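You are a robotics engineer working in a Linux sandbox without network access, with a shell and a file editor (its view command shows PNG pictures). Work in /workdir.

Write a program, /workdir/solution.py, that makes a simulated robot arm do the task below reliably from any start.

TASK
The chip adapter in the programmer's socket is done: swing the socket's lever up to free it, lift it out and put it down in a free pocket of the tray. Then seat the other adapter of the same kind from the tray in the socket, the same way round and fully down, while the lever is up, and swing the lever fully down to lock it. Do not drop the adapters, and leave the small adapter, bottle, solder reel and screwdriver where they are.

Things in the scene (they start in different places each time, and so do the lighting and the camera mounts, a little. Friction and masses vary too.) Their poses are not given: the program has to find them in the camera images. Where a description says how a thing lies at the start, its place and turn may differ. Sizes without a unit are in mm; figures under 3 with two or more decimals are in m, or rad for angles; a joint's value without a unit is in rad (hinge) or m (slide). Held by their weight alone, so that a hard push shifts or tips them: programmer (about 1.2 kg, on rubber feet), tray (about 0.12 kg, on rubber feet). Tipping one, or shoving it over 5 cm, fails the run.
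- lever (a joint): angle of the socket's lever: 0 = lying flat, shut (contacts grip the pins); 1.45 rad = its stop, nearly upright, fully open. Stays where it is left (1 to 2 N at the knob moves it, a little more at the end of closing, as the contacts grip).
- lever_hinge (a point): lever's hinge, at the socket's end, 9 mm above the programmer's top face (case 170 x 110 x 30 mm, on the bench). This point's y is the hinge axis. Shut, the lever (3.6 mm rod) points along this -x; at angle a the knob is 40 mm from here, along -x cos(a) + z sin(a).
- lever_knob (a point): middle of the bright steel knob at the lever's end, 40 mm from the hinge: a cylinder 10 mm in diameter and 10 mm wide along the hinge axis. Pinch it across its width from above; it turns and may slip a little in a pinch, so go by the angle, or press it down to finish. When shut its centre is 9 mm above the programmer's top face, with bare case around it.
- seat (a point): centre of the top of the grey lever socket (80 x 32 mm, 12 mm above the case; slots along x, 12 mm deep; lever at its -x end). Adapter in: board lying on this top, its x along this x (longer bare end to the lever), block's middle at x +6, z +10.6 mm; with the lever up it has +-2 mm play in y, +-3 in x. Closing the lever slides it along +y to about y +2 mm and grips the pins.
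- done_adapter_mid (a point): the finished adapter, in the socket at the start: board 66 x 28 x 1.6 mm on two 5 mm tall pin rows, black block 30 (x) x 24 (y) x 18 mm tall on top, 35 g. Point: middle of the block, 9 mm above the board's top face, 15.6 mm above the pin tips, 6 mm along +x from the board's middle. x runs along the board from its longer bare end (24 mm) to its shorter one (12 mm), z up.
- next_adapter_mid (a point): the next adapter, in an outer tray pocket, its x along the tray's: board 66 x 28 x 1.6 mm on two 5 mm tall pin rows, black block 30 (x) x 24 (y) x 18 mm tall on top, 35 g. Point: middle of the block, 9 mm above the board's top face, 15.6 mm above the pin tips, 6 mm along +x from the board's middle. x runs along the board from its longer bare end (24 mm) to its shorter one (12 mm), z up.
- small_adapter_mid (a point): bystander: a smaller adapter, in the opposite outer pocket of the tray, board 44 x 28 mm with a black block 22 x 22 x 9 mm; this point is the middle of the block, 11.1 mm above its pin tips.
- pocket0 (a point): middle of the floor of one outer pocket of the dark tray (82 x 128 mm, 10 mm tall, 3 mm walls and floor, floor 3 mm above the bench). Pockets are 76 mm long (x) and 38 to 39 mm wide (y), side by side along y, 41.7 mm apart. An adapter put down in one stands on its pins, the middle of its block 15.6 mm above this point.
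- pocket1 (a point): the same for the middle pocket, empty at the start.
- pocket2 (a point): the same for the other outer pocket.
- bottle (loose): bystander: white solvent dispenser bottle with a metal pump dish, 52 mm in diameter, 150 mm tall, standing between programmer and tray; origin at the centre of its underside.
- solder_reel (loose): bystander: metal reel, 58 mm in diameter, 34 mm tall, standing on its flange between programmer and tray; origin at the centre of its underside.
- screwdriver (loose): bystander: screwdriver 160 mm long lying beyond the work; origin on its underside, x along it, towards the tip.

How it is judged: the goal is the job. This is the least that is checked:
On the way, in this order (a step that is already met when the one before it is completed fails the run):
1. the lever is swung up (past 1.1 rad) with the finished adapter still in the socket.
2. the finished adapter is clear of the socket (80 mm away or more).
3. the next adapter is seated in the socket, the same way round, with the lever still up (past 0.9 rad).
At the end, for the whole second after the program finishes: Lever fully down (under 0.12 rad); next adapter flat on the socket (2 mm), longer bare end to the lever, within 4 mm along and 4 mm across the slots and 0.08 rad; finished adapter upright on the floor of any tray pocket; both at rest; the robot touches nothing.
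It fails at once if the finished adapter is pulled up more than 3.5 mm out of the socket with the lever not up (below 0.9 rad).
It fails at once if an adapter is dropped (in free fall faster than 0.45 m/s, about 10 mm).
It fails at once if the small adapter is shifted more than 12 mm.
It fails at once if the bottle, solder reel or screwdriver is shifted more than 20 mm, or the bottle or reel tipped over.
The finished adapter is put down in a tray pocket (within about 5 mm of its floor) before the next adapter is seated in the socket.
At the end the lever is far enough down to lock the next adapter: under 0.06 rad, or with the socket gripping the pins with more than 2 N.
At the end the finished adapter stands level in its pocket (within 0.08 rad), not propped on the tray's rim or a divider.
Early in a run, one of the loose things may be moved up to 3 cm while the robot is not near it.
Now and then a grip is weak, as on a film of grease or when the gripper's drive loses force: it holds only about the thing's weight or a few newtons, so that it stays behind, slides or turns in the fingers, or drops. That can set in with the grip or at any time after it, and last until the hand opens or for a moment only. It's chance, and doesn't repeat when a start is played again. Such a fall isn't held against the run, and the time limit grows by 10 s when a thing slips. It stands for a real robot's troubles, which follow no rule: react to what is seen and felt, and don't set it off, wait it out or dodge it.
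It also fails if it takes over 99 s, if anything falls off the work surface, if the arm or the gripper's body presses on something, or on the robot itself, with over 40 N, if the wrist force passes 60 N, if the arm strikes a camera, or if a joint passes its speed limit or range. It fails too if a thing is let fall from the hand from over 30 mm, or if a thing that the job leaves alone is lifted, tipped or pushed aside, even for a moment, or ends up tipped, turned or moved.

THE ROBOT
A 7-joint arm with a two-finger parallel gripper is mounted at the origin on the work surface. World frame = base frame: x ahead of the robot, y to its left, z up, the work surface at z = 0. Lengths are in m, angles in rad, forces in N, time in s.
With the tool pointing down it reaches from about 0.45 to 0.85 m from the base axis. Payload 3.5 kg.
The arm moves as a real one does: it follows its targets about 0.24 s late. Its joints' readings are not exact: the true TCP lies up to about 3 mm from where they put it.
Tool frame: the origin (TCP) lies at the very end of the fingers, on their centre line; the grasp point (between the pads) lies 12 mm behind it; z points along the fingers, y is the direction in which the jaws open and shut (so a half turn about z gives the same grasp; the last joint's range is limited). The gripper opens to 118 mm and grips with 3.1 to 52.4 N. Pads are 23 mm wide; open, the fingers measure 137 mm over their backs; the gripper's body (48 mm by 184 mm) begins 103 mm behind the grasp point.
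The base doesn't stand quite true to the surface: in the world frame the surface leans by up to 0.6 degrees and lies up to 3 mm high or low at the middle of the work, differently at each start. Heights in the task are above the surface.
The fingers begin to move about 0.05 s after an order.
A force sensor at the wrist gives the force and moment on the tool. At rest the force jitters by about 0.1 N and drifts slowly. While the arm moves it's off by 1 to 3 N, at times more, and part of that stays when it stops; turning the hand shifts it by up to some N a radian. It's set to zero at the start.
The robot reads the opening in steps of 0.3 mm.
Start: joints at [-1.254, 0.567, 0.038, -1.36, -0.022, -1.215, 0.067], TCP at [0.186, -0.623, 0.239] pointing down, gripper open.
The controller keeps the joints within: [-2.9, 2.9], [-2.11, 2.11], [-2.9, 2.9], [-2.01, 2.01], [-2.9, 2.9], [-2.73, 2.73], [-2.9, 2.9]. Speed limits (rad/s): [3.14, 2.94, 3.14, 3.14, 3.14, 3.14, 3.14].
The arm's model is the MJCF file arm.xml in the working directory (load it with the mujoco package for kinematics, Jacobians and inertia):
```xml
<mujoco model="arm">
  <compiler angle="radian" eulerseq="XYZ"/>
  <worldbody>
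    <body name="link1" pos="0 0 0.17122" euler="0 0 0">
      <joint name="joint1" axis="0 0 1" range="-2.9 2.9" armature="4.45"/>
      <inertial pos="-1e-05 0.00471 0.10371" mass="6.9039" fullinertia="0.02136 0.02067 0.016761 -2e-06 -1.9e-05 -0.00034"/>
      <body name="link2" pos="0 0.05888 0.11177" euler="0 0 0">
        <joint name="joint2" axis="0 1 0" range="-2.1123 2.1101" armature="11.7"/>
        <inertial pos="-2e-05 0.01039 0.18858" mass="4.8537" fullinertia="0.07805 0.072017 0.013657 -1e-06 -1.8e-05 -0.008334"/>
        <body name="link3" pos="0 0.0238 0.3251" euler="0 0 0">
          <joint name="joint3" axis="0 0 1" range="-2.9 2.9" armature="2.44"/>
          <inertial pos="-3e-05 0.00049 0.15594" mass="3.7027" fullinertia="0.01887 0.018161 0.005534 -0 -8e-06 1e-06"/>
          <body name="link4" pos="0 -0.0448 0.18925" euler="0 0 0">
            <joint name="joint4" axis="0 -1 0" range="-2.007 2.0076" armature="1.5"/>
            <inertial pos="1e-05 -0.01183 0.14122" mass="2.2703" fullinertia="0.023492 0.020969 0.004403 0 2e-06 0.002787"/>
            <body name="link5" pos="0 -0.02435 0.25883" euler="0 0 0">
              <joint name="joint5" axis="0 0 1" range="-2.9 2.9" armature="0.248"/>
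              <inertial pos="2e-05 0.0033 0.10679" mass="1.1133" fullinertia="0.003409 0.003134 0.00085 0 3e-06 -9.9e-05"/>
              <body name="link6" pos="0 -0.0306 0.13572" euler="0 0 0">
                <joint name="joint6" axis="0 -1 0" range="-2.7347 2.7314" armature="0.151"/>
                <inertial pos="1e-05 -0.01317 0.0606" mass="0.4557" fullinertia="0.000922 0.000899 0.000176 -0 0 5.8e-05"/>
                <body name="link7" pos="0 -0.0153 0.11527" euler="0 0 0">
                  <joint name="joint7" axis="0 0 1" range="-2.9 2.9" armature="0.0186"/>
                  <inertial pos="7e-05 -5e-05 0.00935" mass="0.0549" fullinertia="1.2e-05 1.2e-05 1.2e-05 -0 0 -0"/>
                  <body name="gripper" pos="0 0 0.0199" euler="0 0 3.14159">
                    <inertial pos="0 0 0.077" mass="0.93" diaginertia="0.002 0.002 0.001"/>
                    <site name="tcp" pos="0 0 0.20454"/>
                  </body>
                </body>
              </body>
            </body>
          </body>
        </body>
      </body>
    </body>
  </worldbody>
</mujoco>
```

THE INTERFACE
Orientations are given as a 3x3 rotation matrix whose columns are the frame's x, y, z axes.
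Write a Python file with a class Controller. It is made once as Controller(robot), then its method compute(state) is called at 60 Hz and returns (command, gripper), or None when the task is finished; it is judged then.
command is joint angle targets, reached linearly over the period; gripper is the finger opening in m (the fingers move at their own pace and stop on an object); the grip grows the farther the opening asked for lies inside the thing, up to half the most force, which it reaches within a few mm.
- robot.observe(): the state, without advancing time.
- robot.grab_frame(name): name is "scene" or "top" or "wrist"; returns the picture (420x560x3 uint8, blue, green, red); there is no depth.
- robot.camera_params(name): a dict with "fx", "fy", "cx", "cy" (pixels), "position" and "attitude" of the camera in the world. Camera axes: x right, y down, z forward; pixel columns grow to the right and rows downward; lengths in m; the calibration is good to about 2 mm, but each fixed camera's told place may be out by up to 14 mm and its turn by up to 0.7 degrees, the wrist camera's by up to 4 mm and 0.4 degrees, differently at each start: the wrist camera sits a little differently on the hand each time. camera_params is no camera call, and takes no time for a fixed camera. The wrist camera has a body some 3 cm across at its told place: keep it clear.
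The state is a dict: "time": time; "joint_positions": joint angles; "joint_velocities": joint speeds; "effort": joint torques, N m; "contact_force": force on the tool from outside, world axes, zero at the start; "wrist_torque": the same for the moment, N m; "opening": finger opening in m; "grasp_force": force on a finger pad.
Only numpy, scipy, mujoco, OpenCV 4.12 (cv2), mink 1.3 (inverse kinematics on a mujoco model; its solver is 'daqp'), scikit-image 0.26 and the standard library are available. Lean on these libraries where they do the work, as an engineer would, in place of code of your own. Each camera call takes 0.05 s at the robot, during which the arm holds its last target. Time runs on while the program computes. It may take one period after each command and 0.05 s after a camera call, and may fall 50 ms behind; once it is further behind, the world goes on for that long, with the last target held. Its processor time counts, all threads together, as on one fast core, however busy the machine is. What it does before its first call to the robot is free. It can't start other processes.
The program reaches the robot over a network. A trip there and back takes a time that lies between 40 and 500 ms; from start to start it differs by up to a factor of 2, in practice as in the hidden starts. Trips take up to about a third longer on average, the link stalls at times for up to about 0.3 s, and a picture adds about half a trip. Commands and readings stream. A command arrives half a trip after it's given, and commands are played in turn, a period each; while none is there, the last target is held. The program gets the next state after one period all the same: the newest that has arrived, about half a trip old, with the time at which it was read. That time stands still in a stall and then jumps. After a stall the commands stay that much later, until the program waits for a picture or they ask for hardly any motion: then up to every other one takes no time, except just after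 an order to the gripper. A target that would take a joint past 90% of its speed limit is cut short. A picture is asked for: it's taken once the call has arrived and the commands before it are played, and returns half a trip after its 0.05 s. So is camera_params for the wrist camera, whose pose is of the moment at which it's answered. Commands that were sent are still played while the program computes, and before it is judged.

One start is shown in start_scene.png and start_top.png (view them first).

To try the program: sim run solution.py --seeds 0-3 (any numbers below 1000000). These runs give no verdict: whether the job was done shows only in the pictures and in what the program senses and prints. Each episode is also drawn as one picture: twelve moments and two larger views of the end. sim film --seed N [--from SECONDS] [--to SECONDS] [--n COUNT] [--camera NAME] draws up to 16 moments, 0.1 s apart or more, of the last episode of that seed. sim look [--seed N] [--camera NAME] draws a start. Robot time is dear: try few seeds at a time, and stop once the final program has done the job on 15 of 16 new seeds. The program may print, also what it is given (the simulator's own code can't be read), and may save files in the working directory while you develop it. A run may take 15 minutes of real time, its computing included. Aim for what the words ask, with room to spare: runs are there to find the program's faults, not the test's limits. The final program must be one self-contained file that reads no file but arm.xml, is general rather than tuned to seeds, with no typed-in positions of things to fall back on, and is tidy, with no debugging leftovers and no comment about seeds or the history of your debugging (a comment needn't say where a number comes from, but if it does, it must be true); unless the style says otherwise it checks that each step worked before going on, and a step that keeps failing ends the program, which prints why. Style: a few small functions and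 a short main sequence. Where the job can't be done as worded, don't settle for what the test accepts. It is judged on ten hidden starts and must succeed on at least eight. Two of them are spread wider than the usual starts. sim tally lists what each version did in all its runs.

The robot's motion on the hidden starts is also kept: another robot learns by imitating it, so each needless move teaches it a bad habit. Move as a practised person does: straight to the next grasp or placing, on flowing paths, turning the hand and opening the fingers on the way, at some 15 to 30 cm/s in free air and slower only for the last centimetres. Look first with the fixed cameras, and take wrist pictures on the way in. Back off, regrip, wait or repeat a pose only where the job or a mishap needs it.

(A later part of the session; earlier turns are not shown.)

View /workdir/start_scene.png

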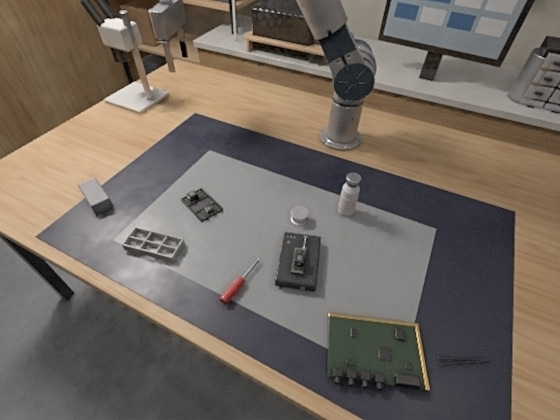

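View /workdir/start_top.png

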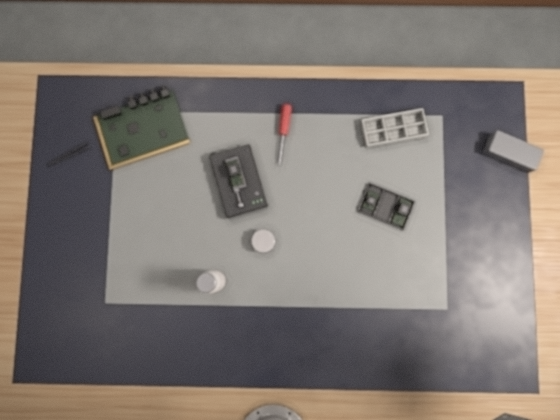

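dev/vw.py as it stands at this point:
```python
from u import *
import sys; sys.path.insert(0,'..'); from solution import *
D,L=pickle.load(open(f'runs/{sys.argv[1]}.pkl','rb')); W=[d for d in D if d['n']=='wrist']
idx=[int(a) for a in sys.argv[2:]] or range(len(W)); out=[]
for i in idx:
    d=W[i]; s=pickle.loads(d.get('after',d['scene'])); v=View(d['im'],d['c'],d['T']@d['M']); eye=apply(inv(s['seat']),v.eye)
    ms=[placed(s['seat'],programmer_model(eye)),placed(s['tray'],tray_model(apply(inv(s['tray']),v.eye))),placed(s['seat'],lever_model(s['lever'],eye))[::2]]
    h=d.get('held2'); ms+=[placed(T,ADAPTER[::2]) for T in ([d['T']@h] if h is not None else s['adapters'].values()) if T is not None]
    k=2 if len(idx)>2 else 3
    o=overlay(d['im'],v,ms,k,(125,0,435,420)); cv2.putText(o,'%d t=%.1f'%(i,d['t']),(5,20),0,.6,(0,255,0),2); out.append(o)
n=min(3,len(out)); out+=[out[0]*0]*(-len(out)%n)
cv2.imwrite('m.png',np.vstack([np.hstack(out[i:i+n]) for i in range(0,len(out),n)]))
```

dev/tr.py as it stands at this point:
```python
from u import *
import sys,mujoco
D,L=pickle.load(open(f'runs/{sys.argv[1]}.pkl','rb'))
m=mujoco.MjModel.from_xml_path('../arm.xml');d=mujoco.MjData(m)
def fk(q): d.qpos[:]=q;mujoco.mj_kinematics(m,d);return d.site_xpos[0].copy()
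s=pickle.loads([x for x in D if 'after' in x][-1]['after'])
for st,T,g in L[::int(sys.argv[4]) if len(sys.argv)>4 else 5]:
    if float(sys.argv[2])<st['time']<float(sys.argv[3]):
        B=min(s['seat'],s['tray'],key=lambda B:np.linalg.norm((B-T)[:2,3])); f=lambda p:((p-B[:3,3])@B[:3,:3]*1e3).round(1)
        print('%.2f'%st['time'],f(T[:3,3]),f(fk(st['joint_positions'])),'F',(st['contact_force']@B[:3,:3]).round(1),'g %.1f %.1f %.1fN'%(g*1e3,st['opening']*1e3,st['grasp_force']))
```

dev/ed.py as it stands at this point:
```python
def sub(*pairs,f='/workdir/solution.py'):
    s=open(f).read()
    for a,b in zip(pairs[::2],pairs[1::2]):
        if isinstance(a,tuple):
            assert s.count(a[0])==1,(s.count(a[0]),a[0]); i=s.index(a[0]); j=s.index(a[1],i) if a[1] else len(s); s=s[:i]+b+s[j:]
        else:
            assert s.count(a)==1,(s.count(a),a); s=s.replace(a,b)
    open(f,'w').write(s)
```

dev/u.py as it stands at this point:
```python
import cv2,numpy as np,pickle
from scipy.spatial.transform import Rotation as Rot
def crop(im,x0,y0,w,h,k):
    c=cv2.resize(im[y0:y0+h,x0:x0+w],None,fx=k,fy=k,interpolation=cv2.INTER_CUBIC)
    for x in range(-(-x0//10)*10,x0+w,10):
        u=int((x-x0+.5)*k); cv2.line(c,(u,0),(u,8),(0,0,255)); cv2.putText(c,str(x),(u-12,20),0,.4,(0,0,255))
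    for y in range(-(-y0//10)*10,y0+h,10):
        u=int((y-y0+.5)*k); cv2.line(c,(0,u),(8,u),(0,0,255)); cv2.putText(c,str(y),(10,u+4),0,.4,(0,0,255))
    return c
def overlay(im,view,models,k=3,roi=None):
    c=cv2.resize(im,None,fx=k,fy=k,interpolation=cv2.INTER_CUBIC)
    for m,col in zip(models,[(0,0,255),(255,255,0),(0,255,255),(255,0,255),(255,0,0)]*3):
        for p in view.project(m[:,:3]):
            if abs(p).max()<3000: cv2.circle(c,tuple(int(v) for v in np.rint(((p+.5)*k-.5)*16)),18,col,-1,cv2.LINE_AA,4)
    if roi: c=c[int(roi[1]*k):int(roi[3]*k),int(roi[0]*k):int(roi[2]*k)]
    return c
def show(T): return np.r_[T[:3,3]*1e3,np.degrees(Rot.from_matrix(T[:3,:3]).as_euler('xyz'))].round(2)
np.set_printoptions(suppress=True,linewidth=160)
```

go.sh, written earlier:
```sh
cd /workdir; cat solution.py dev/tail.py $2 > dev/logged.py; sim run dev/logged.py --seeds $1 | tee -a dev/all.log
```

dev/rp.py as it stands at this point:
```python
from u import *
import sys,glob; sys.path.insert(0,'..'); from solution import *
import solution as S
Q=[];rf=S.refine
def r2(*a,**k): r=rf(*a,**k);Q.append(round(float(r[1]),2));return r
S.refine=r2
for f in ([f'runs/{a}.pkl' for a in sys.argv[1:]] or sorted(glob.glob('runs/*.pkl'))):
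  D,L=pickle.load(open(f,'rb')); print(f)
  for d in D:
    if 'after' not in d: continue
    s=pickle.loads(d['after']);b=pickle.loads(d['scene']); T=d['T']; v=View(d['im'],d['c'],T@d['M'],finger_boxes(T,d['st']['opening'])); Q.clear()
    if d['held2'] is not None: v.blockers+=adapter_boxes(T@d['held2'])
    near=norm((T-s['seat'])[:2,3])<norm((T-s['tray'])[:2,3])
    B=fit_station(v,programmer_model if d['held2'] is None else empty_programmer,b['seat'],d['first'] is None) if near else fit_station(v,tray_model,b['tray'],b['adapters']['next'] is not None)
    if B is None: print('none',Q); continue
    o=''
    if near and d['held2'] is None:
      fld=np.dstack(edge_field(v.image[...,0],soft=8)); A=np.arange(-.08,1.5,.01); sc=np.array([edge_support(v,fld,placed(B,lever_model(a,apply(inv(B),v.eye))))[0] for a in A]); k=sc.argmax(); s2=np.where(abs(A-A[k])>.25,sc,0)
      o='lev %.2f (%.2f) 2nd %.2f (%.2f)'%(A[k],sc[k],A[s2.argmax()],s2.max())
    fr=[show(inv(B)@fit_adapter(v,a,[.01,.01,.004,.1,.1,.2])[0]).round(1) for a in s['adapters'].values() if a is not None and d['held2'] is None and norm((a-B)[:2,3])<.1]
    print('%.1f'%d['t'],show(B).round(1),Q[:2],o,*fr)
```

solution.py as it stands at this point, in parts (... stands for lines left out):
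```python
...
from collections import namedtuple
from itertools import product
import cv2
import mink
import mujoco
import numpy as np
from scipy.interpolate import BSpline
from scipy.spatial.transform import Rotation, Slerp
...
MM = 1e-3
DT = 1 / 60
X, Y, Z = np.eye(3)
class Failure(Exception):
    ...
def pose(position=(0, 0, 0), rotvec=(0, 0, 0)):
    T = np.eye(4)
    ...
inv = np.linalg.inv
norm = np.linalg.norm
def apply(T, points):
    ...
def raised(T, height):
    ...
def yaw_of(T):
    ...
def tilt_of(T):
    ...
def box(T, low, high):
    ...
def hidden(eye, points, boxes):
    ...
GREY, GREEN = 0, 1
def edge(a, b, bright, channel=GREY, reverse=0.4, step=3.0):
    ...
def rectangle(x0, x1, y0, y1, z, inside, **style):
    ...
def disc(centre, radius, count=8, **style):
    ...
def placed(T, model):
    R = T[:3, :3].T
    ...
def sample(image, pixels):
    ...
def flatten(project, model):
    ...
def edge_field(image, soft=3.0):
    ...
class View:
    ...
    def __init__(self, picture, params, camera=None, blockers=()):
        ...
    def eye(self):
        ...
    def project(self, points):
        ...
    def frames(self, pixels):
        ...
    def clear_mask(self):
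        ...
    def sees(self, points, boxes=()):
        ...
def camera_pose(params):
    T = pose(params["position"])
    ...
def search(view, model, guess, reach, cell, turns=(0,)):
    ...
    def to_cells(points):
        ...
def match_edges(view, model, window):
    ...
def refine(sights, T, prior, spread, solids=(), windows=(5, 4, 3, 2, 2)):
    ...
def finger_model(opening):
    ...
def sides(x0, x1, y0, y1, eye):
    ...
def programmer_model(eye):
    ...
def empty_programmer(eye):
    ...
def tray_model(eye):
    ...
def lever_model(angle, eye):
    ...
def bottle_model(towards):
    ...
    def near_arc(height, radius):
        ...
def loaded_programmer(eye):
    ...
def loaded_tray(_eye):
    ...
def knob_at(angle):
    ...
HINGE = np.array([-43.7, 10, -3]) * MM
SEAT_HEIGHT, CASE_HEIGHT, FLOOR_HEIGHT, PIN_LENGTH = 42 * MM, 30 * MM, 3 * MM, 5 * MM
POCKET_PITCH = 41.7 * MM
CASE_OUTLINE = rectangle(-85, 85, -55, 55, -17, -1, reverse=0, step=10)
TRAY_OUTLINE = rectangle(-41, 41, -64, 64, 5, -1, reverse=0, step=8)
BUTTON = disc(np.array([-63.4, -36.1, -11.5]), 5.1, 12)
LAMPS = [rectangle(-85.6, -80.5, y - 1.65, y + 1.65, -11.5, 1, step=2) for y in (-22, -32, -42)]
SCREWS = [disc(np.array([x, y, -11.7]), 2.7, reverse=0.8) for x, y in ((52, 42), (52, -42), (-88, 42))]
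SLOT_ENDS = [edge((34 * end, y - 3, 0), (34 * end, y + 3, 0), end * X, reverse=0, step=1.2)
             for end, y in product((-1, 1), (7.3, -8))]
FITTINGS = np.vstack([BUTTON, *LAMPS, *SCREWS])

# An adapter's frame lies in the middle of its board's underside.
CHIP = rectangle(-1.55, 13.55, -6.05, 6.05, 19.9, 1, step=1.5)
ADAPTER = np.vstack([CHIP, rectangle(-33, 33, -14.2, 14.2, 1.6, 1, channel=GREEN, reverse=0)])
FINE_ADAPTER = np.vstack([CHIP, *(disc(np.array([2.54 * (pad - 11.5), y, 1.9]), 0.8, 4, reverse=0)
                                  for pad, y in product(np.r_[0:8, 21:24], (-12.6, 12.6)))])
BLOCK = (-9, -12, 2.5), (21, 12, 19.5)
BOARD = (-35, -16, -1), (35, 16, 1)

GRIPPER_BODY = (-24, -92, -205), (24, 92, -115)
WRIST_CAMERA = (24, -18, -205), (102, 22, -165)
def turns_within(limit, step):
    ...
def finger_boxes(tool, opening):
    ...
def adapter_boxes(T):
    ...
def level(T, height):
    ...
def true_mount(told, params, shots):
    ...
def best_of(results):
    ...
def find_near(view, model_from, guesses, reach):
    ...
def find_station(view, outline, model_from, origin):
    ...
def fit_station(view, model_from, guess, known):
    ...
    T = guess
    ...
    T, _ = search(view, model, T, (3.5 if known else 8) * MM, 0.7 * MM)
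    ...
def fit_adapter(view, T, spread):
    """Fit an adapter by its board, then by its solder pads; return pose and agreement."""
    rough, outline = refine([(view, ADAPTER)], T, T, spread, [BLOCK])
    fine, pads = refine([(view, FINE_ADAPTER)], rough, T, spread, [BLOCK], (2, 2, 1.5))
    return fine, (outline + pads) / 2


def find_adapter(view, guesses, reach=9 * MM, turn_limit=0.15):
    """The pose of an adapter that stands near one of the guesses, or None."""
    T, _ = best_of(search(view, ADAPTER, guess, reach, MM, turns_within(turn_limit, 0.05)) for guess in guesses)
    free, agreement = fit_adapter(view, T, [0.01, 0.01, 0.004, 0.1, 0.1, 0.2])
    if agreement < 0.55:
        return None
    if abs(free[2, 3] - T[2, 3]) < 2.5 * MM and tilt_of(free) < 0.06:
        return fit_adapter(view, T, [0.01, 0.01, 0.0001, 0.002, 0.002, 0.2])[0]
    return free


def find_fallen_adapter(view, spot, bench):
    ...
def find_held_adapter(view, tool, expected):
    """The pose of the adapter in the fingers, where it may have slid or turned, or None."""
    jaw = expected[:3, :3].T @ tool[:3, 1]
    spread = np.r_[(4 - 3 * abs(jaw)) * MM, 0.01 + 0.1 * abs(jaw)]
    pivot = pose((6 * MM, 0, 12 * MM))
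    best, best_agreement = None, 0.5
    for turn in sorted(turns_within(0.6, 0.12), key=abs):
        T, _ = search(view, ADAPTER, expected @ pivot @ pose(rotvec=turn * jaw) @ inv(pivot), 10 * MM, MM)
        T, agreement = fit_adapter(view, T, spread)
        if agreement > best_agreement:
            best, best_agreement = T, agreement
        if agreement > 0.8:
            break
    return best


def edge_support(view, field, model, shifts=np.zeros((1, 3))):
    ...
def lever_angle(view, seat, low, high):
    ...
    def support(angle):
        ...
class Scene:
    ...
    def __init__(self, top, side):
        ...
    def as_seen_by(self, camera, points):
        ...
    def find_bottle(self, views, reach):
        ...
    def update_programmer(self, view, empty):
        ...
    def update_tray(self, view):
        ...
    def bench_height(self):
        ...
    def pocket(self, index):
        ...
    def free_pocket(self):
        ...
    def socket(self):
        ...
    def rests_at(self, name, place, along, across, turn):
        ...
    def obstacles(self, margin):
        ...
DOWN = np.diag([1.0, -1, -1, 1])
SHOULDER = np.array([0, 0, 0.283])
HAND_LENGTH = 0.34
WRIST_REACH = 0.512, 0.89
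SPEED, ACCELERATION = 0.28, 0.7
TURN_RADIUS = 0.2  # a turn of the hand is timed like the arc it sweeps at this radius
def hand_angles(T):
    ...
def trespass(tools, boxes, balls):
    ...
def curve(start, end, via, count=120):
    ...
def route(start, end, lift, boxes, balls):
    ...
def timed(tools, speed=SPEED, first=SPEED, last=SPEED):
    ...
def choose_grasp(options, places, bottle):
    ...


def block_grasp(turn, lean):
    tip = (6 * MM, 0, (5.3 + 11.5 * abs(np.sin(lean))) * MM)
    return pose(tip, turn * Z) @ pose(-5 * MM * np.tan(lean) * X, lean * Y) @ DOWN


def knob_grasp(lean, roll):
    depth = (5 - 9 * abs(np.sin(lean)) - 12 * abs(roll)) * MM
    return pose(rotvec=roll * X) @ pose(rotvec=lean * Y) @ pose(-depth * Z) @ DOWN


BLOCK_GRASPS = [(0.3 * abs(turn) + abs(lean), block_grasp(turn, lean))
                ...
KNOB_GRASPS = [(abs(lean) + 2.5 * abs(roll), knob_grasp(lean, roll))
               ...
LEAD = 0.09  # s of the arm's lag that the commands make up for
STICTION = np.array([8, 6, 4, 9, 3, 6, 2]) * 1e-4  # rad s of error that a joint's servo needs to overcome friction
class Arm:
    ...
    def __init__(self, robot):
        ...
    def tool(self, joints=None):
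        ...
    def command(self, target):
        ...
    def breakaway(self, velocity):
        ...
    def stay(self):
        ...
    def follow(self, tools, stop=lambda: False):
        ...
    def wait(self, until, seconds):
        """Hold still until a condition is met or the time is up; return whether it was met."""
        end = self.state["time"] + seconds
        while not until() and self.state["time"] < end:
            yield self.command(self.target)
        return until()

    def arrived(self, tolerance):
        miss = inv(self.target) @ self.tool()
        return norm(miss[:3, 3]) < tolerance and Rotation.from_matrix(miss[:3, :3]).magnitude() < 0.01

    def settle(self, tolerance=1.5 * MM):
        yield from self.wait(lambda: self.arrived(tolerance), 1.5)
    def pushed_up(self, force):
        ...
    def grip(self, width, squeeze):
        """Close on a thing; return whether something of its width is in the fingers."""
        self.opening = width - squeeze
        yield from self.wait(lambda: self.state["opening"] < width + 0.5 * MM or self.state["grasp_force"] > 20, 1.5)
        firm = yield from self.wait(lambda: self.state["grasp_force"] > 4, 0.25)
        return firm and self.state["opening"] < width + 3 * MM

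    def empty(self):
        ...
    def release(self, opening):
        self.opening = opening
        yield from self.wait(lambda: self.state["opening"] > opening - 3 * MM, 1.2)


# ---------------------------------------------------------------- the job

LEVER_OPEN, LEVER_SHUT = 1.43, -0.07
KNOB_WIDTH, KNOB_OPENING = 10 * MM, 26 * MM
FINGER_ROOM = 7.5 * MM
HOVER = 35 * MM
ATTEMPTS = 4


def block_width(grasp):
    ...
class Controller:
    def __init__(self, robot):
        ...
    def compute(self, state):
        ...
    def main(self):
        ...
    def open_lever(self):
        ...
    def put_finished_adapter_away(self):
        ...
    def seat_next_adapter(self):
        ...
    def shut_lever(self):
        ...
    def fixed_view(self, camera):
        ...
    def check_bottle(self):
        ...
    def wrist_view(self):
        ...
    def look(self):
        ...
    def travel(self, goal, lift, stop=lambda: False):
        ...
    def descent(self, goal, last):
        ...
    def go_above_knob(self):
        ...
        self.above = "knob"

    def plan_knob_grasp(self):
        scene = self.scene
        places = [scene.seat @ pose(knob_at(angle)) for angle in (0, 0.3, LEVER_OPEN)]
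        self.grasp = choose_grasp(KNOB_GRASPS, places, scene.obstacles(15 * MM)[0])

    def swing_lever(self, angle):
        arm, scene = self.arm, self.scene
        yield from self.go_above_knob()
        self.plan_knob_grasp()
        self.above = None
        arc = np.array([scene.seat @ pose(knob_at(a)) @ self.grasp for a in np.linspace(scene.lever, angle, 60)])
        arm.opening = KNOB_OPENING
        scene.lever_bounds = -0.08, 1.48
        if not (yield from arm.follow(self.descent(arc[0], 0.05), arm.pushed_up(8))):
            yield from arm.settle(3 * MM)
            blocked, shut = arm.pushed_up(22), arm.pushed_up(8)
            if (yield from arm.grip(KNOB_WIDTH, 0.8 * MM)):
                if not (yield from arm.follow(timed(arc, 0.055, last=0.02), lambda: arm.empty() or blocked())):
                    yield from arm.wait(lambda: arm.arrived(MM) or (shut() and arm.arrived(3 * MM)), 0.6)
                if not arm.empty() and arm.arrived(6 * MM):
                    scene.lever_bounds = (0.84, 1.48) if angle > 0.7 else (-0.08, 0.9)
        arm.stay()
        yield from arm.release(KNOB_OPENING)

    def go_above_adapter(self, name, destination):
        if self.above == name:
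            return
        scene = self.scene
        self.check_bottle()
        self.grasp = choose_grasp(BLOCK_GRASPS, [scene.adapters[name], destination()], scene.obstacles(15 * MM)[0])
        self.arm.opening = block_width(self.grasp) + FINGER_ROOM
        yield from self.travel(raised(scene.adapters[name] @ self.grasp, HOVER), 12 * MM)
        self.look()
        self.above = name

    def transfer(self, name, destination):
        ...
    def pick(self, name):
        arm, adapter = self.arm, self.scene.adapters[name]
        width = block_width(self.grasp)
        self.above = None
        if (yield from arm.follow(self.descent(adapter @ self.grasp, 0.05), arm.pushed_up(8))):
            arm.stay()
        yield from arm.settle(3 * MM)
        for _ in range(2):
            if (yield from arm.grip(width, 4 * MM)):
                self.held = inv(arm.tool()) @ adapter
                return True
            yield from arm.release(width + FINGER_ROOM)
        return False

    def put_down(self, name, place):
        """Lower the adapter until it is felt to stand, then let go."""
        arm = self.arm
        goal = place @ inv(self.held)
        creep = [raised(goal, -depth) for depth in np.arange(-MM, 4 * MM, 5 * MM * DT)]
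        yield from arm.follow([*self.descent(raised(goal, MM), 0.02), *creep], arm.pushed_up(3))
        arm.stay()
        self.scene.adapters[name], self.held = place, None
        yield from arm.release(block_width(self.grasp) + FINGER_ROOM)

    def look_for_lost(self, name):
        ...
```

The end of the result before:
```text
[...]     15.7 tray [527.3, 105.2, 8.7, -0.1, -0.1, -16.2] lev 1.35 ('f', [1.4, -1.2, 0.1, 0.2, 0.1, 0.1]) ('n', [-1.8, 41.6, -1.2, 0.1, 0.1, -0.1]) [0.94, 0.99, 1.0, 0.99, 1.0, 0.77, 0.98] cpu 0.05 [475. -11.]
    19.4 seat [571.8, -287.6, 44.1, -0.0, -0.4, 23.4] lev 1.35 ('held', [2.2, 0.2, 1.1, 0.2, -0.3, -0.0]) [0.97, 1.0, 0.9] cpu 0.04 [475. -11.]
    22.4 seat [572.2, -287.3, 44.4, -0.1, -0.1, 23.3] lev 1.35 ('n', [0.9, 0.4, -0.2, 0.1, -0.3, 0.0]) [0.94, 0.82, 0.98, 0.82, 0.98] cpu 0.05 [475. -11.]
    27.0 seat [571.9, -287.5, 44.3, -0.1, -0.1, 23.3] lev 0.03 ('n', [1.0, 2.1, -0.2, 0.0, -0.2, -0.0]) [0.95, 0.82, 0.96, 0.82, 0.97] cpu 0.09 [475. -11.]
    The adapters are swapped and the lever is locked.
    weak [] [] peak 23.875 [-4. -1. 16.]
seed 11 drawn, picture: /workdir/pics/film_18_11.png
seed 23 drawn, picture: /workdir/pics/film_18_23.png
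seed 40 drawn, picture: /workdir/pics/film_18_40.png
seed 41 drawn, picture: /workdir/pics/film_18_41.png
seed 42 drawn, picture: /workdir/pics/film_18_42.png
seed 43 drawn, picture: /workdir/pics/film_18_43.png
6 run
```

```bash
cd /workdir/dev; python vw.py 431344 2 3;  python tr.py 419041 25.1 26.1 4; python tr.py 413437 25.2 28.1 8; python tr.py 431344 9 14.2 12
```

View /workdir/dev/m.png

```text
25.13 [-48.8  10.1  35.9] [-48.9   9.5  38.6] F [-0.7  0.3 -0.4] g 9.2 25.9 0.0N
25.20 [-48.8  10.1  35.9] [-48.9   9.7  36.6] F [-0.5  0.4 -0.3] g 9.2 25.9 0.0N
25.27 [-48.8  10.1  35.9] [-48.8   9.8  36. ] F [-0.4  0.1 -0.2] g 9.2 25.9 0.0N
25.34 [-48.8  10.1  35.9] [-48.7  10.   35.9] F [-0.5  0.2  0. ] g 9.2 19.7 0.0N
25.41 [-48.8  10.1  35.9] [-48.6  10.1  35.9] F [-0.5  0.3  0.2] g 9.2 11.7 0.0N
25.47 [-48.8  10.1  35.9] [-48.6  10.3  35.9] F [-0.5  1.7  0.7] g 9.2 10.0 0.7N
25.53 [-48.8  10.1  35.9] [-48.7  10.3  35.9] F [-0.7  0.8  0.3] g 9.2 9.4 2.9N
25.61 [-48.8  10.1  35.9] [-48.7  10.3  35.9] F [-0.6  0.7  0.4] g 9.2 9.4 3.6N
25.68 [-48.8  10.1  35.9] [-48.7  10.3  35.9] F [-0.6  0.8  0.3] g 9.2 9.4 3.7N
25.73 [-48.7  10.3  35.9] [-48.7  10.3  35.9] F [-0.7  0.7  0.2] g 26.0 9.4 3.7N
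25.80 [-48.7  10.3  35.9] [-48.7  10.3  35.9] F [-0.6  0.7  0.3] g 26.0 9.4 3.7N
25.88 [-48.7  10.3  35.9] [-48.7  10.3  35.9] F [-0.6  0.5  0.5] g 26.0 10.3 0.1N
25.94 [-48.7  10.3  35.9] [-48.7  10.3  35.9] F [-0.6  0.3  0.3] g 26.0 19.7 0.0N
26.01 [-48.7  10.3  36.4] [-48.7  10.3  35.9] F [-0.6  0.4  0.2] g 26.0 24.5 0.0N
26.07 [-48.6  10.3  39.1] [-48.7  10.3  35.9] F [-0.5  0.3  0.2] g 26.0 25.6 0.0N
25.30 [-52.7   9.   31.4] [-53.2   8.6  31.9] F [-0. -0. -0.] g 9.2 25.9 0.0N
25.43 [-52.7   9.   31.4] [-53.    8.5  31.8] F [-0.2 -0.1 -0. ] g 9.2 19.7 0.0N
25.57 [-53.    9.   31.3] [-52.6   8.8  31.8] F [-0.4 -0.4  0.1] g 9.2 10.0 5.3N
25.70 [-58.4   8.9  29.7] [-52.6   8.8  31.8] F [-0.5 -0.8 -0.2] g 9.2 9.7 17.4N
25.83 [-64.9   8.9  26.5] [-52.7   8.7  31.6] F [-0.1  0.7  8.3] g 9.2 9.7 17.5N
25.97 [-70.7   8.8  22.1] [-56.6   8.8  30.1] F [-1.9 -1.1 17.6] g 9.2 9.7 18.1N
26.10 [-75.6   8.8  16.8] [-61.6   9.1  26.6] F [-5.1 -7.1 18.6] g 9.2 9.7 19.2N
26.23 [-79.5   8.7  10.7] [-66.7   9.1  22.3] F [-4.2 -8.3 12.8] g 9.2 9.7 19.3N
26.37 [-82.3   8.7   4. ] [-71.3   9.1  17.6] F [-1.8 -7.7  8. ] g 9.2 9.7 19.3N
26.50 [-83.7   8.7  -2.8] [-75.    9.1  12.7] F [-3.1 -7.8  7.6] g 9.2 9.7 19.3N
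26.63 [-83.9   8.7  -5.8] [-78.3   9.3   6.4] F [-3.7 -6.9  7.2] g 9.2 9.7 19.3N
26.77 [-84.    8.7  -8.4] [-80.4   9.7  -0.4] F [-4.1 -5.9  5.5] g 9.2 9.7 19.3N
26.90 [-83.9   8.7 -10.2] [-81.1  10.   -4.3] F [-4.1 -5.5  4.8] g 9.2 9.7 19.3N
27.03 [-83.9   8.7 -10.4] [-81.4  10.1  -7.1] F [-4.5 -5.2  4.8] g 9.2 9.7 19.2N
27.17 [-83.9   8.7 -10.4] [-81.5  10.2  -9.1] F [-4.3 -5.5  4.1] g 9.2 9.7 19.2N
27.30 [-83.9   8.7 -10.4] [-81.5  10.2  -9.6] F [-4.6 -5.3  4.5] g 9.2 9.7 19.2N
27.43 [-83.9   8.7 -10.4] [-81.5  10.2  -9.6] F [-4.7 -5.1  4.4] g 9.2 9.7 19.2N
27.57 [-81.5  10.2  -9.6] [-81.5  10.2  -9.6] F [-4.8 -5.1  4.4] g 26.0 9.7 19.2N
27.70 [-81.5  10.2  -9.6] [-81.5  10.2  -9.6] F [-4.7 -5.1  4.4] g 26.0 9.7 19.2N
27.83 [-81.5  10.2  -9.3] [-81.4  10.7  -9.8] F [-0.6 -0.2 -0.5] g 26.0 23.4 0.0N
27.97 [-81.5  10.2  -3.3] [-81.4  10.7  -9.8] F [-0.1 -0.2 -0.1] g 26.0 25.9 0.0N
9.06 [6.  2.  5.7] [5.9 2.4 7.7] F [-0.1  0.4 -0.4] g 20.0 31.6 0.0N
9.26 [6.  2.  6.5] [6.3 2.  5.8] F [-0.5  0.4  0.1] g 20.0 23.9 26.2N
9.46 [ 6.   2.  18.1] [6.4 2.  5.8] F [-0.3  0.1 -0.3] g 20.0 23.9 26.2N
9.66 [ 6.1  2.  44.8] [ 7.1  1.2 14.4] F [-0.1  0.  -0.3] g 20.0 23.9 26.2N
9.86 [14.7 16.4 55.9] [ 6.1  2.3 33.7] F [-0.5  0.2 -0.8] g 20.0 23.9 26.2N
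10.06 [39.5 57.9 53.1] [10.9  7.4 53.1] F [-1.1 -1.  -0.3] g 20.0 23.9 26.2N
10.26 [ 64.  107.9  48.2] [29.4 36.5 57.6] F [-0.1 -1.8  0.2] g 20.0 23.9 26.2N
10.46 [ 83.7 160.2  46.1] [55.9 83.8 53. ] F [-0.2 -1.   0.1] g 20.0 23.9 26.2N
10.66 [  93.9 -136.3   85.6] [ 126.5 -210.9   89.8] F [ 0.6 -0.9 -1. ] g 20.0 23.9 26.2N
10.86 [ 68.7 -86.6  80.7] [ 106.7 -158.4   88.9] F [-1.1 -0.8 -0.3] g 20.0 23.9 26.2N
11.06 [ 38.9 -40.9  68.7] [  83.6 -107.3   86.7] F [ 0.9  0.6 -0.1] g 20.0 23.9 26.2N
11.26 [12.9 -8.6 54. ] [ 55.8 -59.4  77.5] F [-1.3 -0.   0.1] g 20.0 23.9 26.2N
11.46 [ 3.   2.  47.7] [ 27.2 -18.8  65.4] F [-0.3  0.6 -0.1] g 20.0 23.9 26.2N
11.66 [ 2.5  2.5 47.4] [ 8.9  0.3 53.9] F [0.1 0.1 0.1] g 20.0 23.9 26.2N
11.86 [ 2.5  2.5 47.4] [ 3.7  2.8 48.7] F [-0.6  0.2 -0.5] g 20.0 23.9 26.2N
12.35 [ 6.9 -0.3 41.9] [ 2.7  2.3 47.5] F [-0.4  0.1 -0.3] g 20.0 23.9 26.2N
12.55 [ 8.  -0.9 24.6] [ 6.6  0.4 44.6] F [-0.5 -0.2  0.6] g 20.0 23.9 26.2N
12.75 [ 7.9 -0.9 19.9] [ 5.4 -3.1 25. ] F [-1.1 -0.3 -1.5] g 20.0 23.9 26.2N
12.95 [ 7.9 -0.9 16.3] [ 5.3 -2.7 19.7] F [-0.2  0.3 -0. ] g 20.0 23.9 26.2N
13.15 [ 7.9 -0.9 15.3] [ 6.7 -1.7 16.8] F [-0.2  0.1 -0.3] g 20.0 23.9 26.2N
13.35 [ 7.9 -0.9 14.3] [ 7.7 -1.1 15.5] F [-0.5  0.1 -0.1] g 20.0 23.9 26.2N
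13.55 [ 7.9 -0.9 13.3] [ 7.9 -1.  14.5] F [-0.3 -0.1 -0.3] g 20.0 23.9 26.2N
13.75 [ 7.9 -0.9 12.3] [ 8.3 -1.2 13.6] F [-0.3 -0.1 -0.2] g 20.0 23.9 26.2N
13.95 [ 7.9 -0.9 11.3] [ 8.6 -1.2 12.6] F [-0.5  0.1  0.2] g 20.0 23.9 26.2N
14.15 [ 8.6 -1.2 12.5] [ 8.8 -1.1 11.9] F [-0.3 -0.   0. ] g 31.5 27.4 0.0N
```

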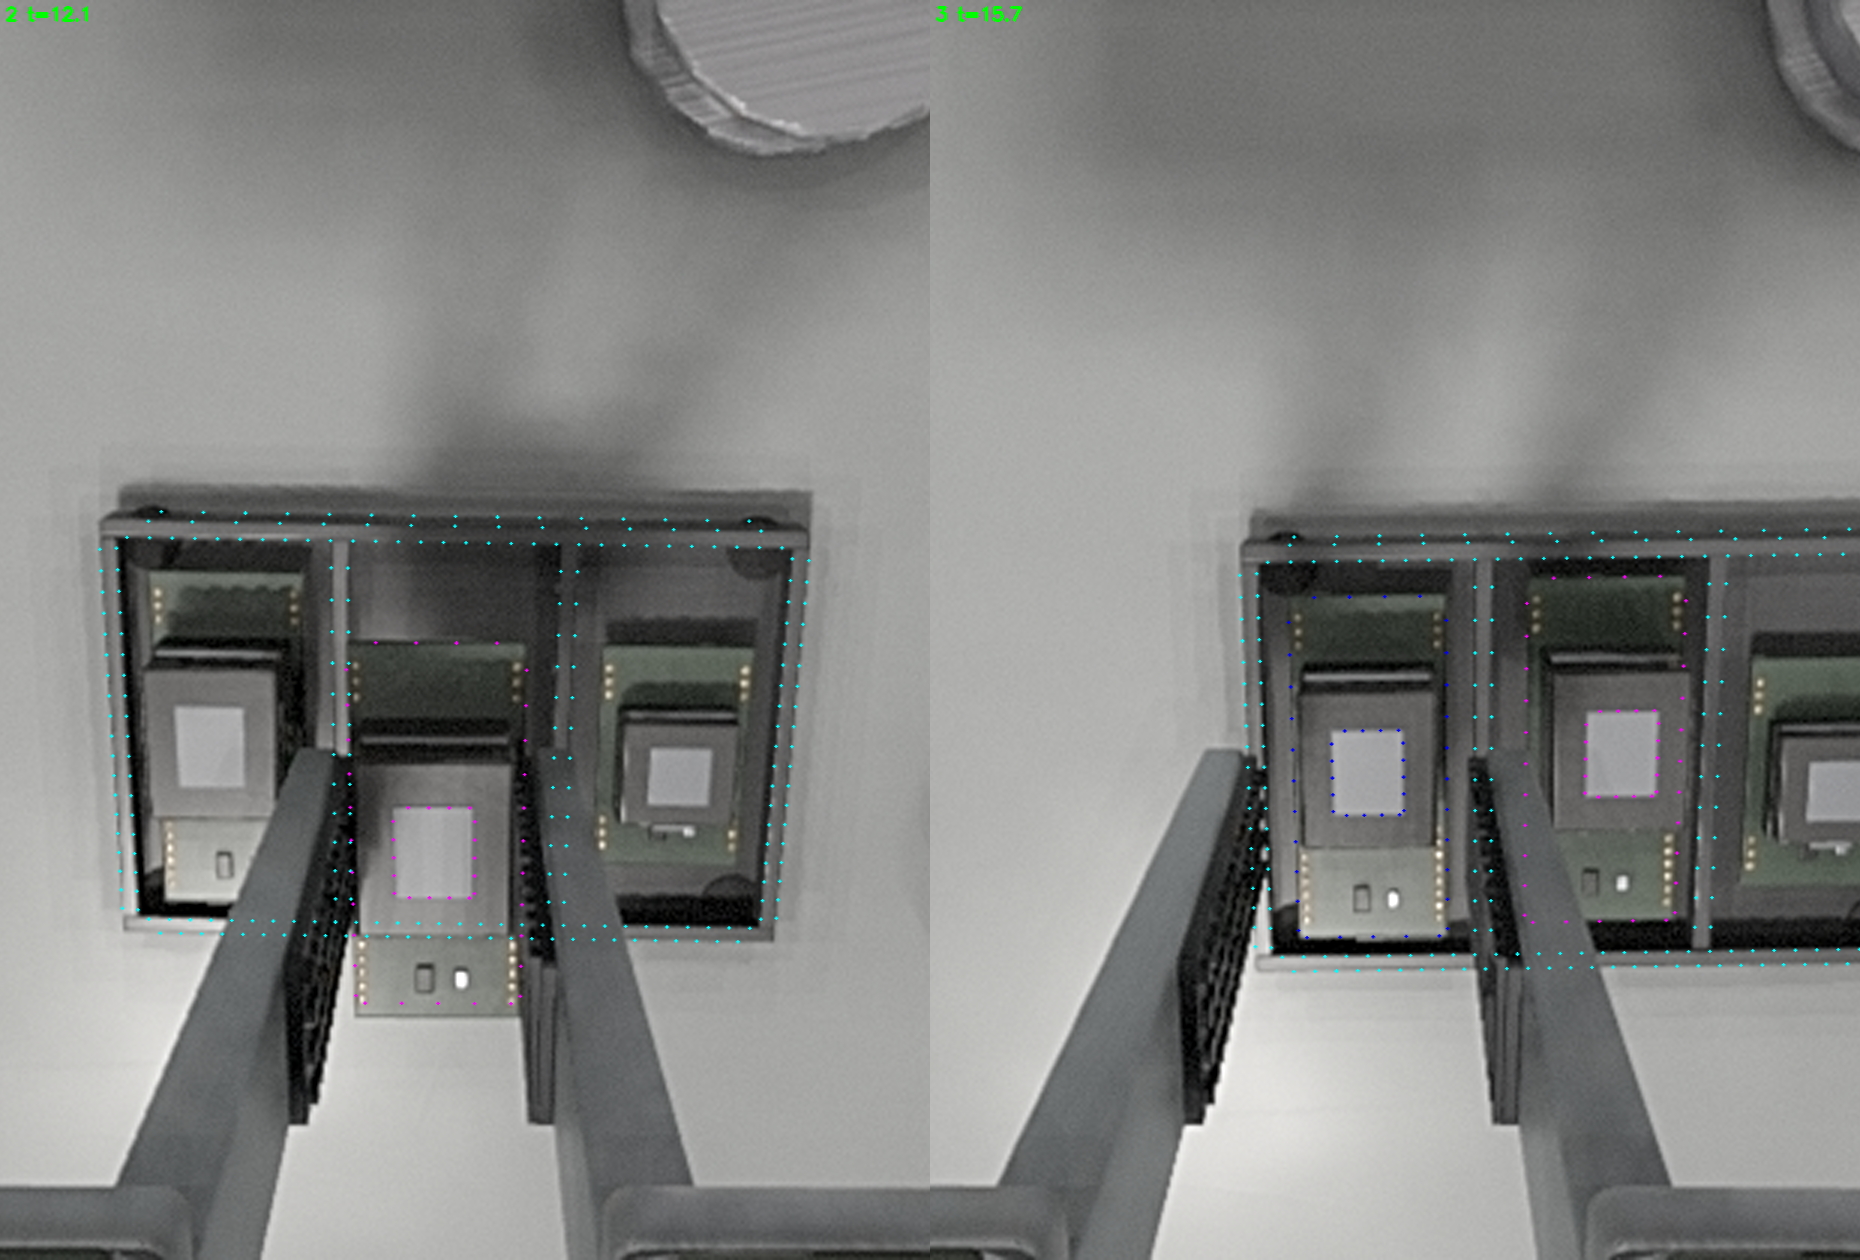

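```bash
cd /workdir/dev; python - <<'E'
from ed import sub
sub('channel=GREEN, reverse=0)])\nFINE','''channel=GREEN, reverse=0),
                     *(edge((x, -11, 1.6), (x, 11, 1.6), X, reverse=1) for x in (-33, 33))])
FINE''',
('    rough, outline = refine','def find_adapter'),'''    rough, _ = refine([(view, ADAPTER)], T, T, spread, [BLOCK])
    ray = (rough[:3, 3] - view.eye) / norm(rough[:3, 3] - view.eye)
    results = []
    for start in (rough, T, pose(4 * MM * ray) @ rough, pose(-4 * MM * ray) @ rough):  # the pads repeat: try several
        fine, pads = refine([(view, FINE_ADAPTER)], start, T, spread, [BLOCK], (2, 2, 1.5))
        _, outline = refine([(view, ADAPTER)], fine, fine, [1e-4] * 6, [BLOCK], (2,))
        results.append((fine, 0.65 * pads + 0.35 * outline))
    return best_of(results)


''',
'        if agreement > 0.8:\n','        if agreement > 0.82:\n',
('        firm = yield','    def empty'),'''        if not (yield from self.wait(lambda: self.state["grasp_force"] > 8, 0.15)):
            self.opening -= 0.7 * MM
            yield from self.wait(lambda: self.state["grasp_force"] > 8, 0.4)
        return self.state["grasp_force"] > 4 and self.state["opening"] < width + 3 * MM

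''',
'1.43, -0.07','1.43, 0.0',
'def knob_grasp','''def lever_swing(seat, grasp, start, end):
    """Tool poses that swing the pinched knob; it turns in the pads about a point off its middle."""
    angles = np.linspace(start, end, 60)
    pivots = 1.5 * MM * (np.outer(np.sin(angles), X) + np.outer(np.cos(angles), Z))
    return np.array([seat @ pose(knob_at(angle) + pivot - pivots[0]) @ grasp for angle, pivot in zip(angles, pivots)])


def creep(start, depth, speed):
    return [raised(start, -down) for down in np.arange(0, depth, speed * DT)]


def knob_grasp''',
'depth = (5 - 9 * abs(np.sin(lean)) - 12 * abs(roll)) * MM','depth = (4 - 6 * abs(np.sin(lean)) - 8 * abs(roll)) * MM',
('    def swing_lever','    def go_above_adapter'),'''    def swing_lever(self, angle):
        """Pinch the knob, swing it to the angle and let go; the next picture measures the lever."""
        arm, scene = self.arm, self.scene
        yield from self.go_above_knob()
        self.plan_knob_grasp()
        arc = lever_swing(scene.seat, self.grasp, scene.lever, angle)
        self.above, arm.opening, scene.lever_bounds = None, KNOB_OPENING, (-0.08, 1.48)
        touching, jammed = arm.pushed_up(8), arm.pushed_up(28)
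        if not (yield from arm.follow(self.descent(arc[0], 0.05), touching)):
            yield from arm.settle(3 * MM)
            pinched = yield from arm.grip(KNOB_WIDTH, 0.75 * MM)
            if pinched and not (yield from arm.follow(timed(arc, 0.055, last=0.025), lambda: arm.empty() or jammed())):
                if angle == LEVER_SHUT:
                    yield from arm.follow(creep(arc[-1], 4.5 * MM, 7 * MM), lambda: touching() and arm.arrived(4 * MM, 1))
                yield from arm.wait(lambda: arm.arrived(1.5 * MM, 1) or touching(), 0.6)
                if not arm.empty():
                    scene.lever_bounds = (-0.08, 0.9) if angle == LEVER_SHUT else (0.84, 1.48)
        arm.stay()
        yield from arm.release(KNOB_OPENING)

''',
'def arrived(self, tolerance):','def arrived(self, tolerance, turn=0.01):','.magnitude() < 0.01','.magnitude() < turn',
('        creep = [raised','        arm.stay()\n        self.scene'),'''        correction = inv(arm.target) @ pose((0, 0, arm.target[2, 3] - goal[2, 3])) @ goal
        if norm(correction[:3, 3]) > 3 * MM or tilt_of(correction) > 0.03:
            yield from arm.follow(self.descent(raised(goal, 12 * MM), SPEED))
            yield from arm.settle(2.5 * MM)
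        close = raised(goal, MM)
        yield from arm.follow([*self.descent(close, 0.02), *creep(close, 6 * MM, 5 * MM)], arm.pushed_up(3))
''',
'if norm(correction[:3, 3]) > 3 * MM or tilt_of','if norm(correction[:3, 3]) > 2 * play or tilt_of',
)
sub('2 * play or','4 * MM or')
E
cat > rh.py <<'E'
from u import *
import sys,glob,time; sys.path.insert(0,'..'); from solution import *
for f in sorted(glob.glob('runs/*.pkl')):
  D,L=pickle.load(open(f,'rb'))
  for d in D:
    if d.get('held') is None: continue
    T=d['T']; v=View(d['im'],d['c'],T@d['M'],finger_boxes(T,d['st']['opening'])); t=time.time(); h=find_held_adapter(v,T,T@d['held']); t=time.time()-t
    jaw=(T@d['held'])[:3,:3].T@T[:3,1]; e=[]
    for sh,a in((5,.15),(8,-.3),(10,.5)):
      h2=find_held_adapter(v,T,raised(T@d['held']@pose((.006,0,.012))@pose(rotvec=a*jaw)@pose((-.006,0,-.012)),sh*MM)); e.append(None if h2 is None else round(float(abs(show(inv(h)@h2)).max()),1))
    print(f,show(inv(T@d['held'])@h).round(1),round(t,2),e)
E
OMP_NUM_THREADS=1 python rh.py; sed -i "s/,_Q,'cpu/,'cpu/" tail.py; bash go.sh 23,42-45 | cut -c1-200
```

```text
runs/394223.pkl [-0.4 -0.2 -0.9 -0.1 -0.2  0.1] 0.02 [0.7, 0.9, 1.7]
runs/394223.pkl [ 0.5  0.   0.9 -0.3 -0.2  0.3] 0.02 [0.8, 0.7, 1.1]
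runs/399607.pkl [-0.  -0.3 -0.2 -0.4 -0.2 -0. ] 0.02 [0.7, 0.9, 1.1]
runs/399607.pkl [ 0.2 -0.8  0.4 -0.3 -0.3  0.1] 0.02 [3.9, 0.6, 4.1]
runs/407651.pkl [-0.9 -1.6 -1.3  0.2  0.1 -0.2] 0.02 [3.4, 0.8, 1.1]
runs/407651.pkl [0.3 0.7 0.7 0.1 0.1 0.2] 0.02 [0.7, 0.8, 1.0]
runs/413437.pkl [-0.4 -0.4 -0.9 -0.2 -0.4  0.1] 0.02 [1.0, 0.9, 1.5]
runs/413437.pkl [ 0.1  0.5  0.3 -0.  -0.2  0.2] 0.02 [0.6, 0.9, 1.5]
runs/416254.pkl [-0.5 -0.4 -0.2 -0.3 -0.2 -0. ] 0.02 [0.9, 0.9, 2.0]
runs/416254.pkl [ 0.1  0.   0.3 -0.1 -0.   0. ] 0.02 [2.3, 0.7, 1.9]
runs/419041.pkl [-0.1 -0.1 -0.4 -0.3 -0.4  0.1] 0.02 [0.8, 0.7, 1.3]
runs/419041.pkl [ 0.2 -0.4  0.5  0.7 -0.1  0. ] 0.02 [0.7, 1.3, 1.3]
runs/423649.pkl [ 0.4  0.2 -0.7 -0.   0.2  0.2] 0.02 [0.5, 0.5, 1.0]
runs/423649.pkl [-0.5  0.1 -0.2 -0.1  0.3  0.2] 0.02 [0.6, 0.8, 1.5]
runs/425217.pkl [ 0.2  0.4 -0.2  0.  -0.   0.1] 0.02 [0.8, 0.9, 1.1]
runs/425217.pkl [-0.4 -0.9 -0.2  0.1  0.2 -0. ] 0.02 [0.8, 0.8, 1.2]
runs/431344.pkl [-0.9 -0.1 -4.4 -0.1 -3.3  0. ] 0.22 [3.6, 3.5, 3.7]
runs/431344.pkl [ 0.8 -0.8  1.   0.1 -0.2  0. ] 0.02 [0.9, 0.8, 1.5]
runs/447504.pkl [-0.3 -0.1 -0.9  0.   0.2  0.1] 0.02 [0.5, 0.7, 1.1]
runs/447504.pkl [-0.8  0.7 -0.8  0.   0.1  0.2] 0.02 [3.6, 1.1, 4.1]
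seed 23: ran (30.51 s, 1.0 s of it while the program computed)
  peaks (forces smoothed over 0.04 s; joint_speed as a share of its limit): {'wrist_N': 14.5, 'joint_speed': 0.59}
  printed:
    tag 419041
    rough [484.5, -115.2, 42.0, 0.0, 0.0, -27.5] [526.9, 139.4, 3.0, 0.0, 0.0, -20.1] [495.   5.   0.]
    4.3 seat [484.9, -106.2, 44.5, 0.1, -0.1, -26.6] lev 0.00 ('f', [0.2, 2.0, -0.0, -0.0, -0.0, 0.1]) cpu 0.14 [495.   5.]
    9.6 seat [484.5, -106.5, 44.7, -0.0, -0.0, -26.7] lev 1.45 ('f', [-0.0, 2.1, -0.3, 0.2, -0.1, -0.1]) cpu 0.09 [495.  16.]
    13.0 tray [526.3, 146.8, 8.7, -0.1, 0.0, -19.5] lev 1.45 ('held', [-0.2, -0.2, -0.6, -0.3, -0.3, 0.1]) cpu 0.12 [495.  16.]
    17.0 tray [526.7, 147.8, 8.5, 0.0, 0.0, -19.4] lev 1.45 ('f', [0.1, 1.3, 0.2, -0.1, -0.0, 0.0]) ('n', [-0.5, -41.6, 0.2, -0.1, -0.0, -0.0]) cpu 0.09 [495.  16.]
    20.7 seat [485.0, -105.5, 44.1, 0.2, 0.0, -26.5] lev 1.45 ('held', [-0.0, -0.2, 0.3, 0.7, -0.1, 0.1]) cpu 0.04 [495.  16.]
    24.6 seat [485.3, -106.0, 44.6, 0.0, -0.1, -26.6] lev 1.45 ('n', [-0.0, 0.9, -0.5, 0.1, 0.1, -0.0]) cpu 0.06 [495.  16.]
    29.1 seat [485.1, -106.0, 44.5, 0.1, -0.1, -26.6] lev 0.00 ('n', [0.1, 2.0, -0.4, 0.1, 0.1, 0.1]) cpu 0.09 [495.  16.]
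    The adapters are swapped and the lever is locked.
    weak [] [] peak 27.4833 [-1. -4. 17.]
seed 42: ran (31.42 s, 0.92 s of it while the program computed)
  peaks (forces smoothed over 0.04 s; joint_speed as a share of its limit): {'wrist_N': 28.33, 'joint_speed': 0.35}
  printed:
    tag 413437
    rough [583.2, -293.5, 42.0, 0.0, 0.0, 14.3] [490.0, 325.0, 3.0, 0.0, 0.0, 19.5] [481. -16.   0.]
    4.2 seat [578.5, -285.2, 42.0, 0.2, -0.1, 13.6] lev 0.00 ('f', [-0.1, 1.8, -0.0, -0.0, -0.0, 0.0]) cpu 0.16 [481. -16.]
    9.2 seat [578.6, -285.2, 41.2, 0.2, -0.0, 13.4] lev 1.35 ('f', [0.5, 1.9, 0.8, 0.1, -0.1, 0.0]) cpu 0.09 [477.  -9.]
    13.9 tray [483.3, 326.2, 7.8, -0.1, 0.2, 19.7] lev 1.35 ('held', [-0.6, -0.2, -0.5, -0.1, -0.2, -0.0]) cpu 0.10 [477.  -9.]
    16.9 tray [483.6, 327.9, 11.1, 0.3, -0.0, 19.7] lev 1.35 ('f', [-0.9, -0.0, -0.1, -0.3, -0.2, -0.2]) ('n', [-1.5, -41.8, -0.3, -0.2, -0.3, 0.0]) cpu 0.08 [477. -12.]
    21.5 seat [578.6, -285.0, 41.6, 0.0, -0.2, 13.3] lev 1.35 ('held', [0.3, -0.1, 0.5, 0.0, -0.0, 0.1]) cpu 0.05 [477. -12.]
    24.6 seat [579.1, -284.9, 41.8, 0.1, -0.1, 13.4] lev 1.35 ('n', [0.6, 0.6, -0.3, -0.0, -0.1, 0.0]) cpu 0.06 [477. -12.]
    29.9 seat [579.0, -284.6, 41.4, 0.2, -0.1, 13.1] lev 0.03 ('n', [0.6, 1.9, 0.1, -0.1, -0.2, 0.0]) cpu 0.11 [477. -12.]
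    The adapters are swapped and the lever is locked.
    weak [] [] peak 15.35 [-5. -1. 28.]
seed 43: ran (29.58 s, 1.09 s of it while the program computed)
  peaks (forces smoothed over 0.04 s; joint_speed as a share of its limit): {'wrist_N': 17.13, 'joint_speed': 0.39}
  printed:
    tag 431344
    rough [572.9, -286.1, 42.0, 0.0, 0.0, 22.9] [525.0, 110.0, 3.0, 0.0, 0.0, -15.5] [468.  -8.   0.]
    4.0 seat [572.3, -287.4, 44.7, -0.1, -0.2, 23.3] lev 0.00 ('f', [-0.2, 2.2, -0.0, 0.0, 0.0, 0.0]) cpu 0.14 [468.  -8.]
    8.3 seat [572.1, -287.5, 44.2, -0.1, -0.3, 23.3] lev 1.36 ('f', [0.1, 2.1, 0.4, -0.0, 0.1, -0.1]) cpu 0.08 [468. -11.]
    12.1 tray [527.2, 105.4, 8.8, 0.0, -0.0, -16.3] lev 1.36 ('held', [-1.4, 0.1, -7.4, -0.0, -6.4, -0.2]) cpu 0.30 [468. -11.]
    16.5 tray [527.4, 105.3, 8.7, -0.1, -0.1, -16.2] lev 1.36 ('f', [1.2, -1.3, 0.1, 0.2, 0.1, -0.2]) ('n', [-1.3, 41.5, 0.2, 0.2, 0.1, -0.1]) cpu 0.10 [468. -11.]
    20.3 seat [572.0, -287.5, 44.0, -0.0, -0.4, 23.3] lev 1.36 ('held', [0.1, 0.1, 0.1, 0.1, -0.5, 0.2]) cpu 0.05 [468. -11.]
    23.6 seat [572.4, -287.2, 44.4, -0.1, -0.1, 23.3] lev 1.36 ('n', [0.0, -0.2, -0.3, 0.1, -0.3, -0.3]) cpu 0.06 [468. -11.]
    28.1 seat [572.1, -287.4, 44.3, -0.1, -0.1, 23.3] lev 0.00 ('n', [0.1, 2.2, -0.2, 0.0, -0.3, -0.3]) cpu 0.09 [468. -11.]
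    The adapters are swapped and the lever is locked.
    weak [] [] peak 21.9583 [-3.  3. 18.]
seed 44: ran (31.76 s, 0.96 s of it while the program computed)
  peaks (forces smoothed over 0.04 s; joint_speed as a share of its limit): {'wrist_N': 9.13, 'joint_speed': 0.38}
  printed:
    tag 426731
    rough [533.4, -315.5, 42.0, 0.0, 0.0, 32.1] [474.7, 308.0, 3.0, 0.0, 0.0, -10.9] [504. -35.   0.]
    4.2 seat [521.7, -317.5, 41.6, -0.1, 0.1, 32.3] lev 0.00 ('f', [0.1, 2.3, -0.0, -0.0, -0.0, 0.1]) cpu 0.14 [504. -35.]
    8.9 seat [521.1, -318.3, 41.6, -0.0, -0.1, 32.4] lev 1.36 ('f', [0.7, 2.4, -0.0, -0.1, 0.1, -0.0]) cpu 0.09 [494. -35.]
    13.8 tray [465.9, 308.1, 9.0, -0.1, 0.1, -11.2] lev 1.36 ('held', [-0.2, -0.1, -0.4, -0.3, -0.0, 0.1]) cpu 0.11 [494. -35.]
    17.8 tray [465.0, 310.9, 1.8, -0.1, 0.0, -11.2] lev 1.36 ('f', [1.9, -1.6, 1.5, -0.7, -0.7, -0.4]) ('n', [-1.8, -41.6, 2.4, -0.3, -0.2, 0.1]) cpu 0.08 [497. -35.]
    22.9 seat [521.3, -318.3, 41.8, -0.1, -0.1, 32.4] lev 1.36 ('held', [0.3, -0.0, -1.0, -0.2, -0.5, 0.3]) cpu 0.04 [497. -35.]
    25.5 seat [522.1, -317.2, 41.7, -0.2, 0.1, 32.3] lev 1.36 ('n', [-0.6, -0.5, 0.1, 0.1, -0.2, -0.1]) cpu 0.06 [497. -35.]
    30.3 seat [521.3, -318.0, 41.7, -0.1, 0.1, 32.3] lev 0.00 ('n', [-0.6, 2.3, 0.1, 0.0, -0.2, 0.1]) cpu 0.10 [497. -35.]
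    The adapters are swapped and the lever is locked.
    weak [] [] peak 6.875 [-7. -1.  7.]
seed 45: ran (32.26 s, 0.91 s of it while the program computed)
  peaks (forces smoothed over 0.04 s; joint_speed as a share of its limit): {'wrist_N': 12.91, 'joint_speed': 0.33}
  printed:
    tag 416981
    rough [465.2, -225.0, 42.0, 0.0, 0.0, 21.8] [465.0, 345.0, 3.0, 0.0, 0.0, 7.4] [546. -38.   0.]
    4.1 seat [452.0, -212.1, 44.1, 0.2, -0.0, 21.4] lev 0.00 ('f', [-0.0, 1.9, -0.0, 0.0, -0.0, -0.0]) cpu 0.15 [546. -38.]
    9.2 seat [452.1, -212.8, 43.9, 0.1, 0.0, 21.3] lev 1.37 ('f', [0.1, 2.0, 0.2, 0.1, -0.1, -0.1]) cpu 0.09 [525. -24.]
    14.2 tray [450.4, 353.9, 9.2, -0.0, 0.1, 6.5] lev 1.37 ('held', [-1.8, -0.1, -2.4, -0.1, 0.4, 0.1]) cpu 0.14 [525. -24.]
    17.9 tray [450.6, 353.4, 9.1, -0.1, -0.0, 6.6] lev 1.37 ('f', [1.2, -1.5, 0.0, 0.1, 0.1, -0.3]) ('n', [1.4, 41.6, 0.1, 0.1, 0.1, -0.1]) cpu 0.10 [528. -24.]
    23.1 seat [452.0, -212.8, 43.7, 0.0, -0.1, 21.2] lev 1.37 ('held', [-0.1, 0.0, 0.5, -0.0, -0.3, 0.2]) cpu 0.05 [528. -24.]
    26.0 seat [452.2, -211.9, 43.9, 0.1, -0.1, 21.3] lev 1.37 ('n', [0.3, 0.1, -0.2, -0.1, -0.1, -0.2]) cpu 0.07 [528. -24.]
    30.8 seat [452.0, -212.1, 43.8, 0.1, -0.0, 21.3] lev 0.00 ('n', [0.3, 2.0, -0.1, -0.1, -0.1, -0.0]) cpu 0.10 [528. -24.]
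    The adapters are swapped and the lever is locked.
    weak [] [] peak 24.425 [-1.  2. 14.]
seed 23 drawn, picture: /workdir/pics/film_23_23.png
seed 42 drawn, picture: /workdir/pics/film_23_42.png
seed 43 drawn, picture: /workdir/pics/film_23_43.png
seed 44 drawn, picture: /workdir/pics/film_23_44.png
seed 45 drawn, picture: /workdir/pics/film_23_45.png
5 run
```

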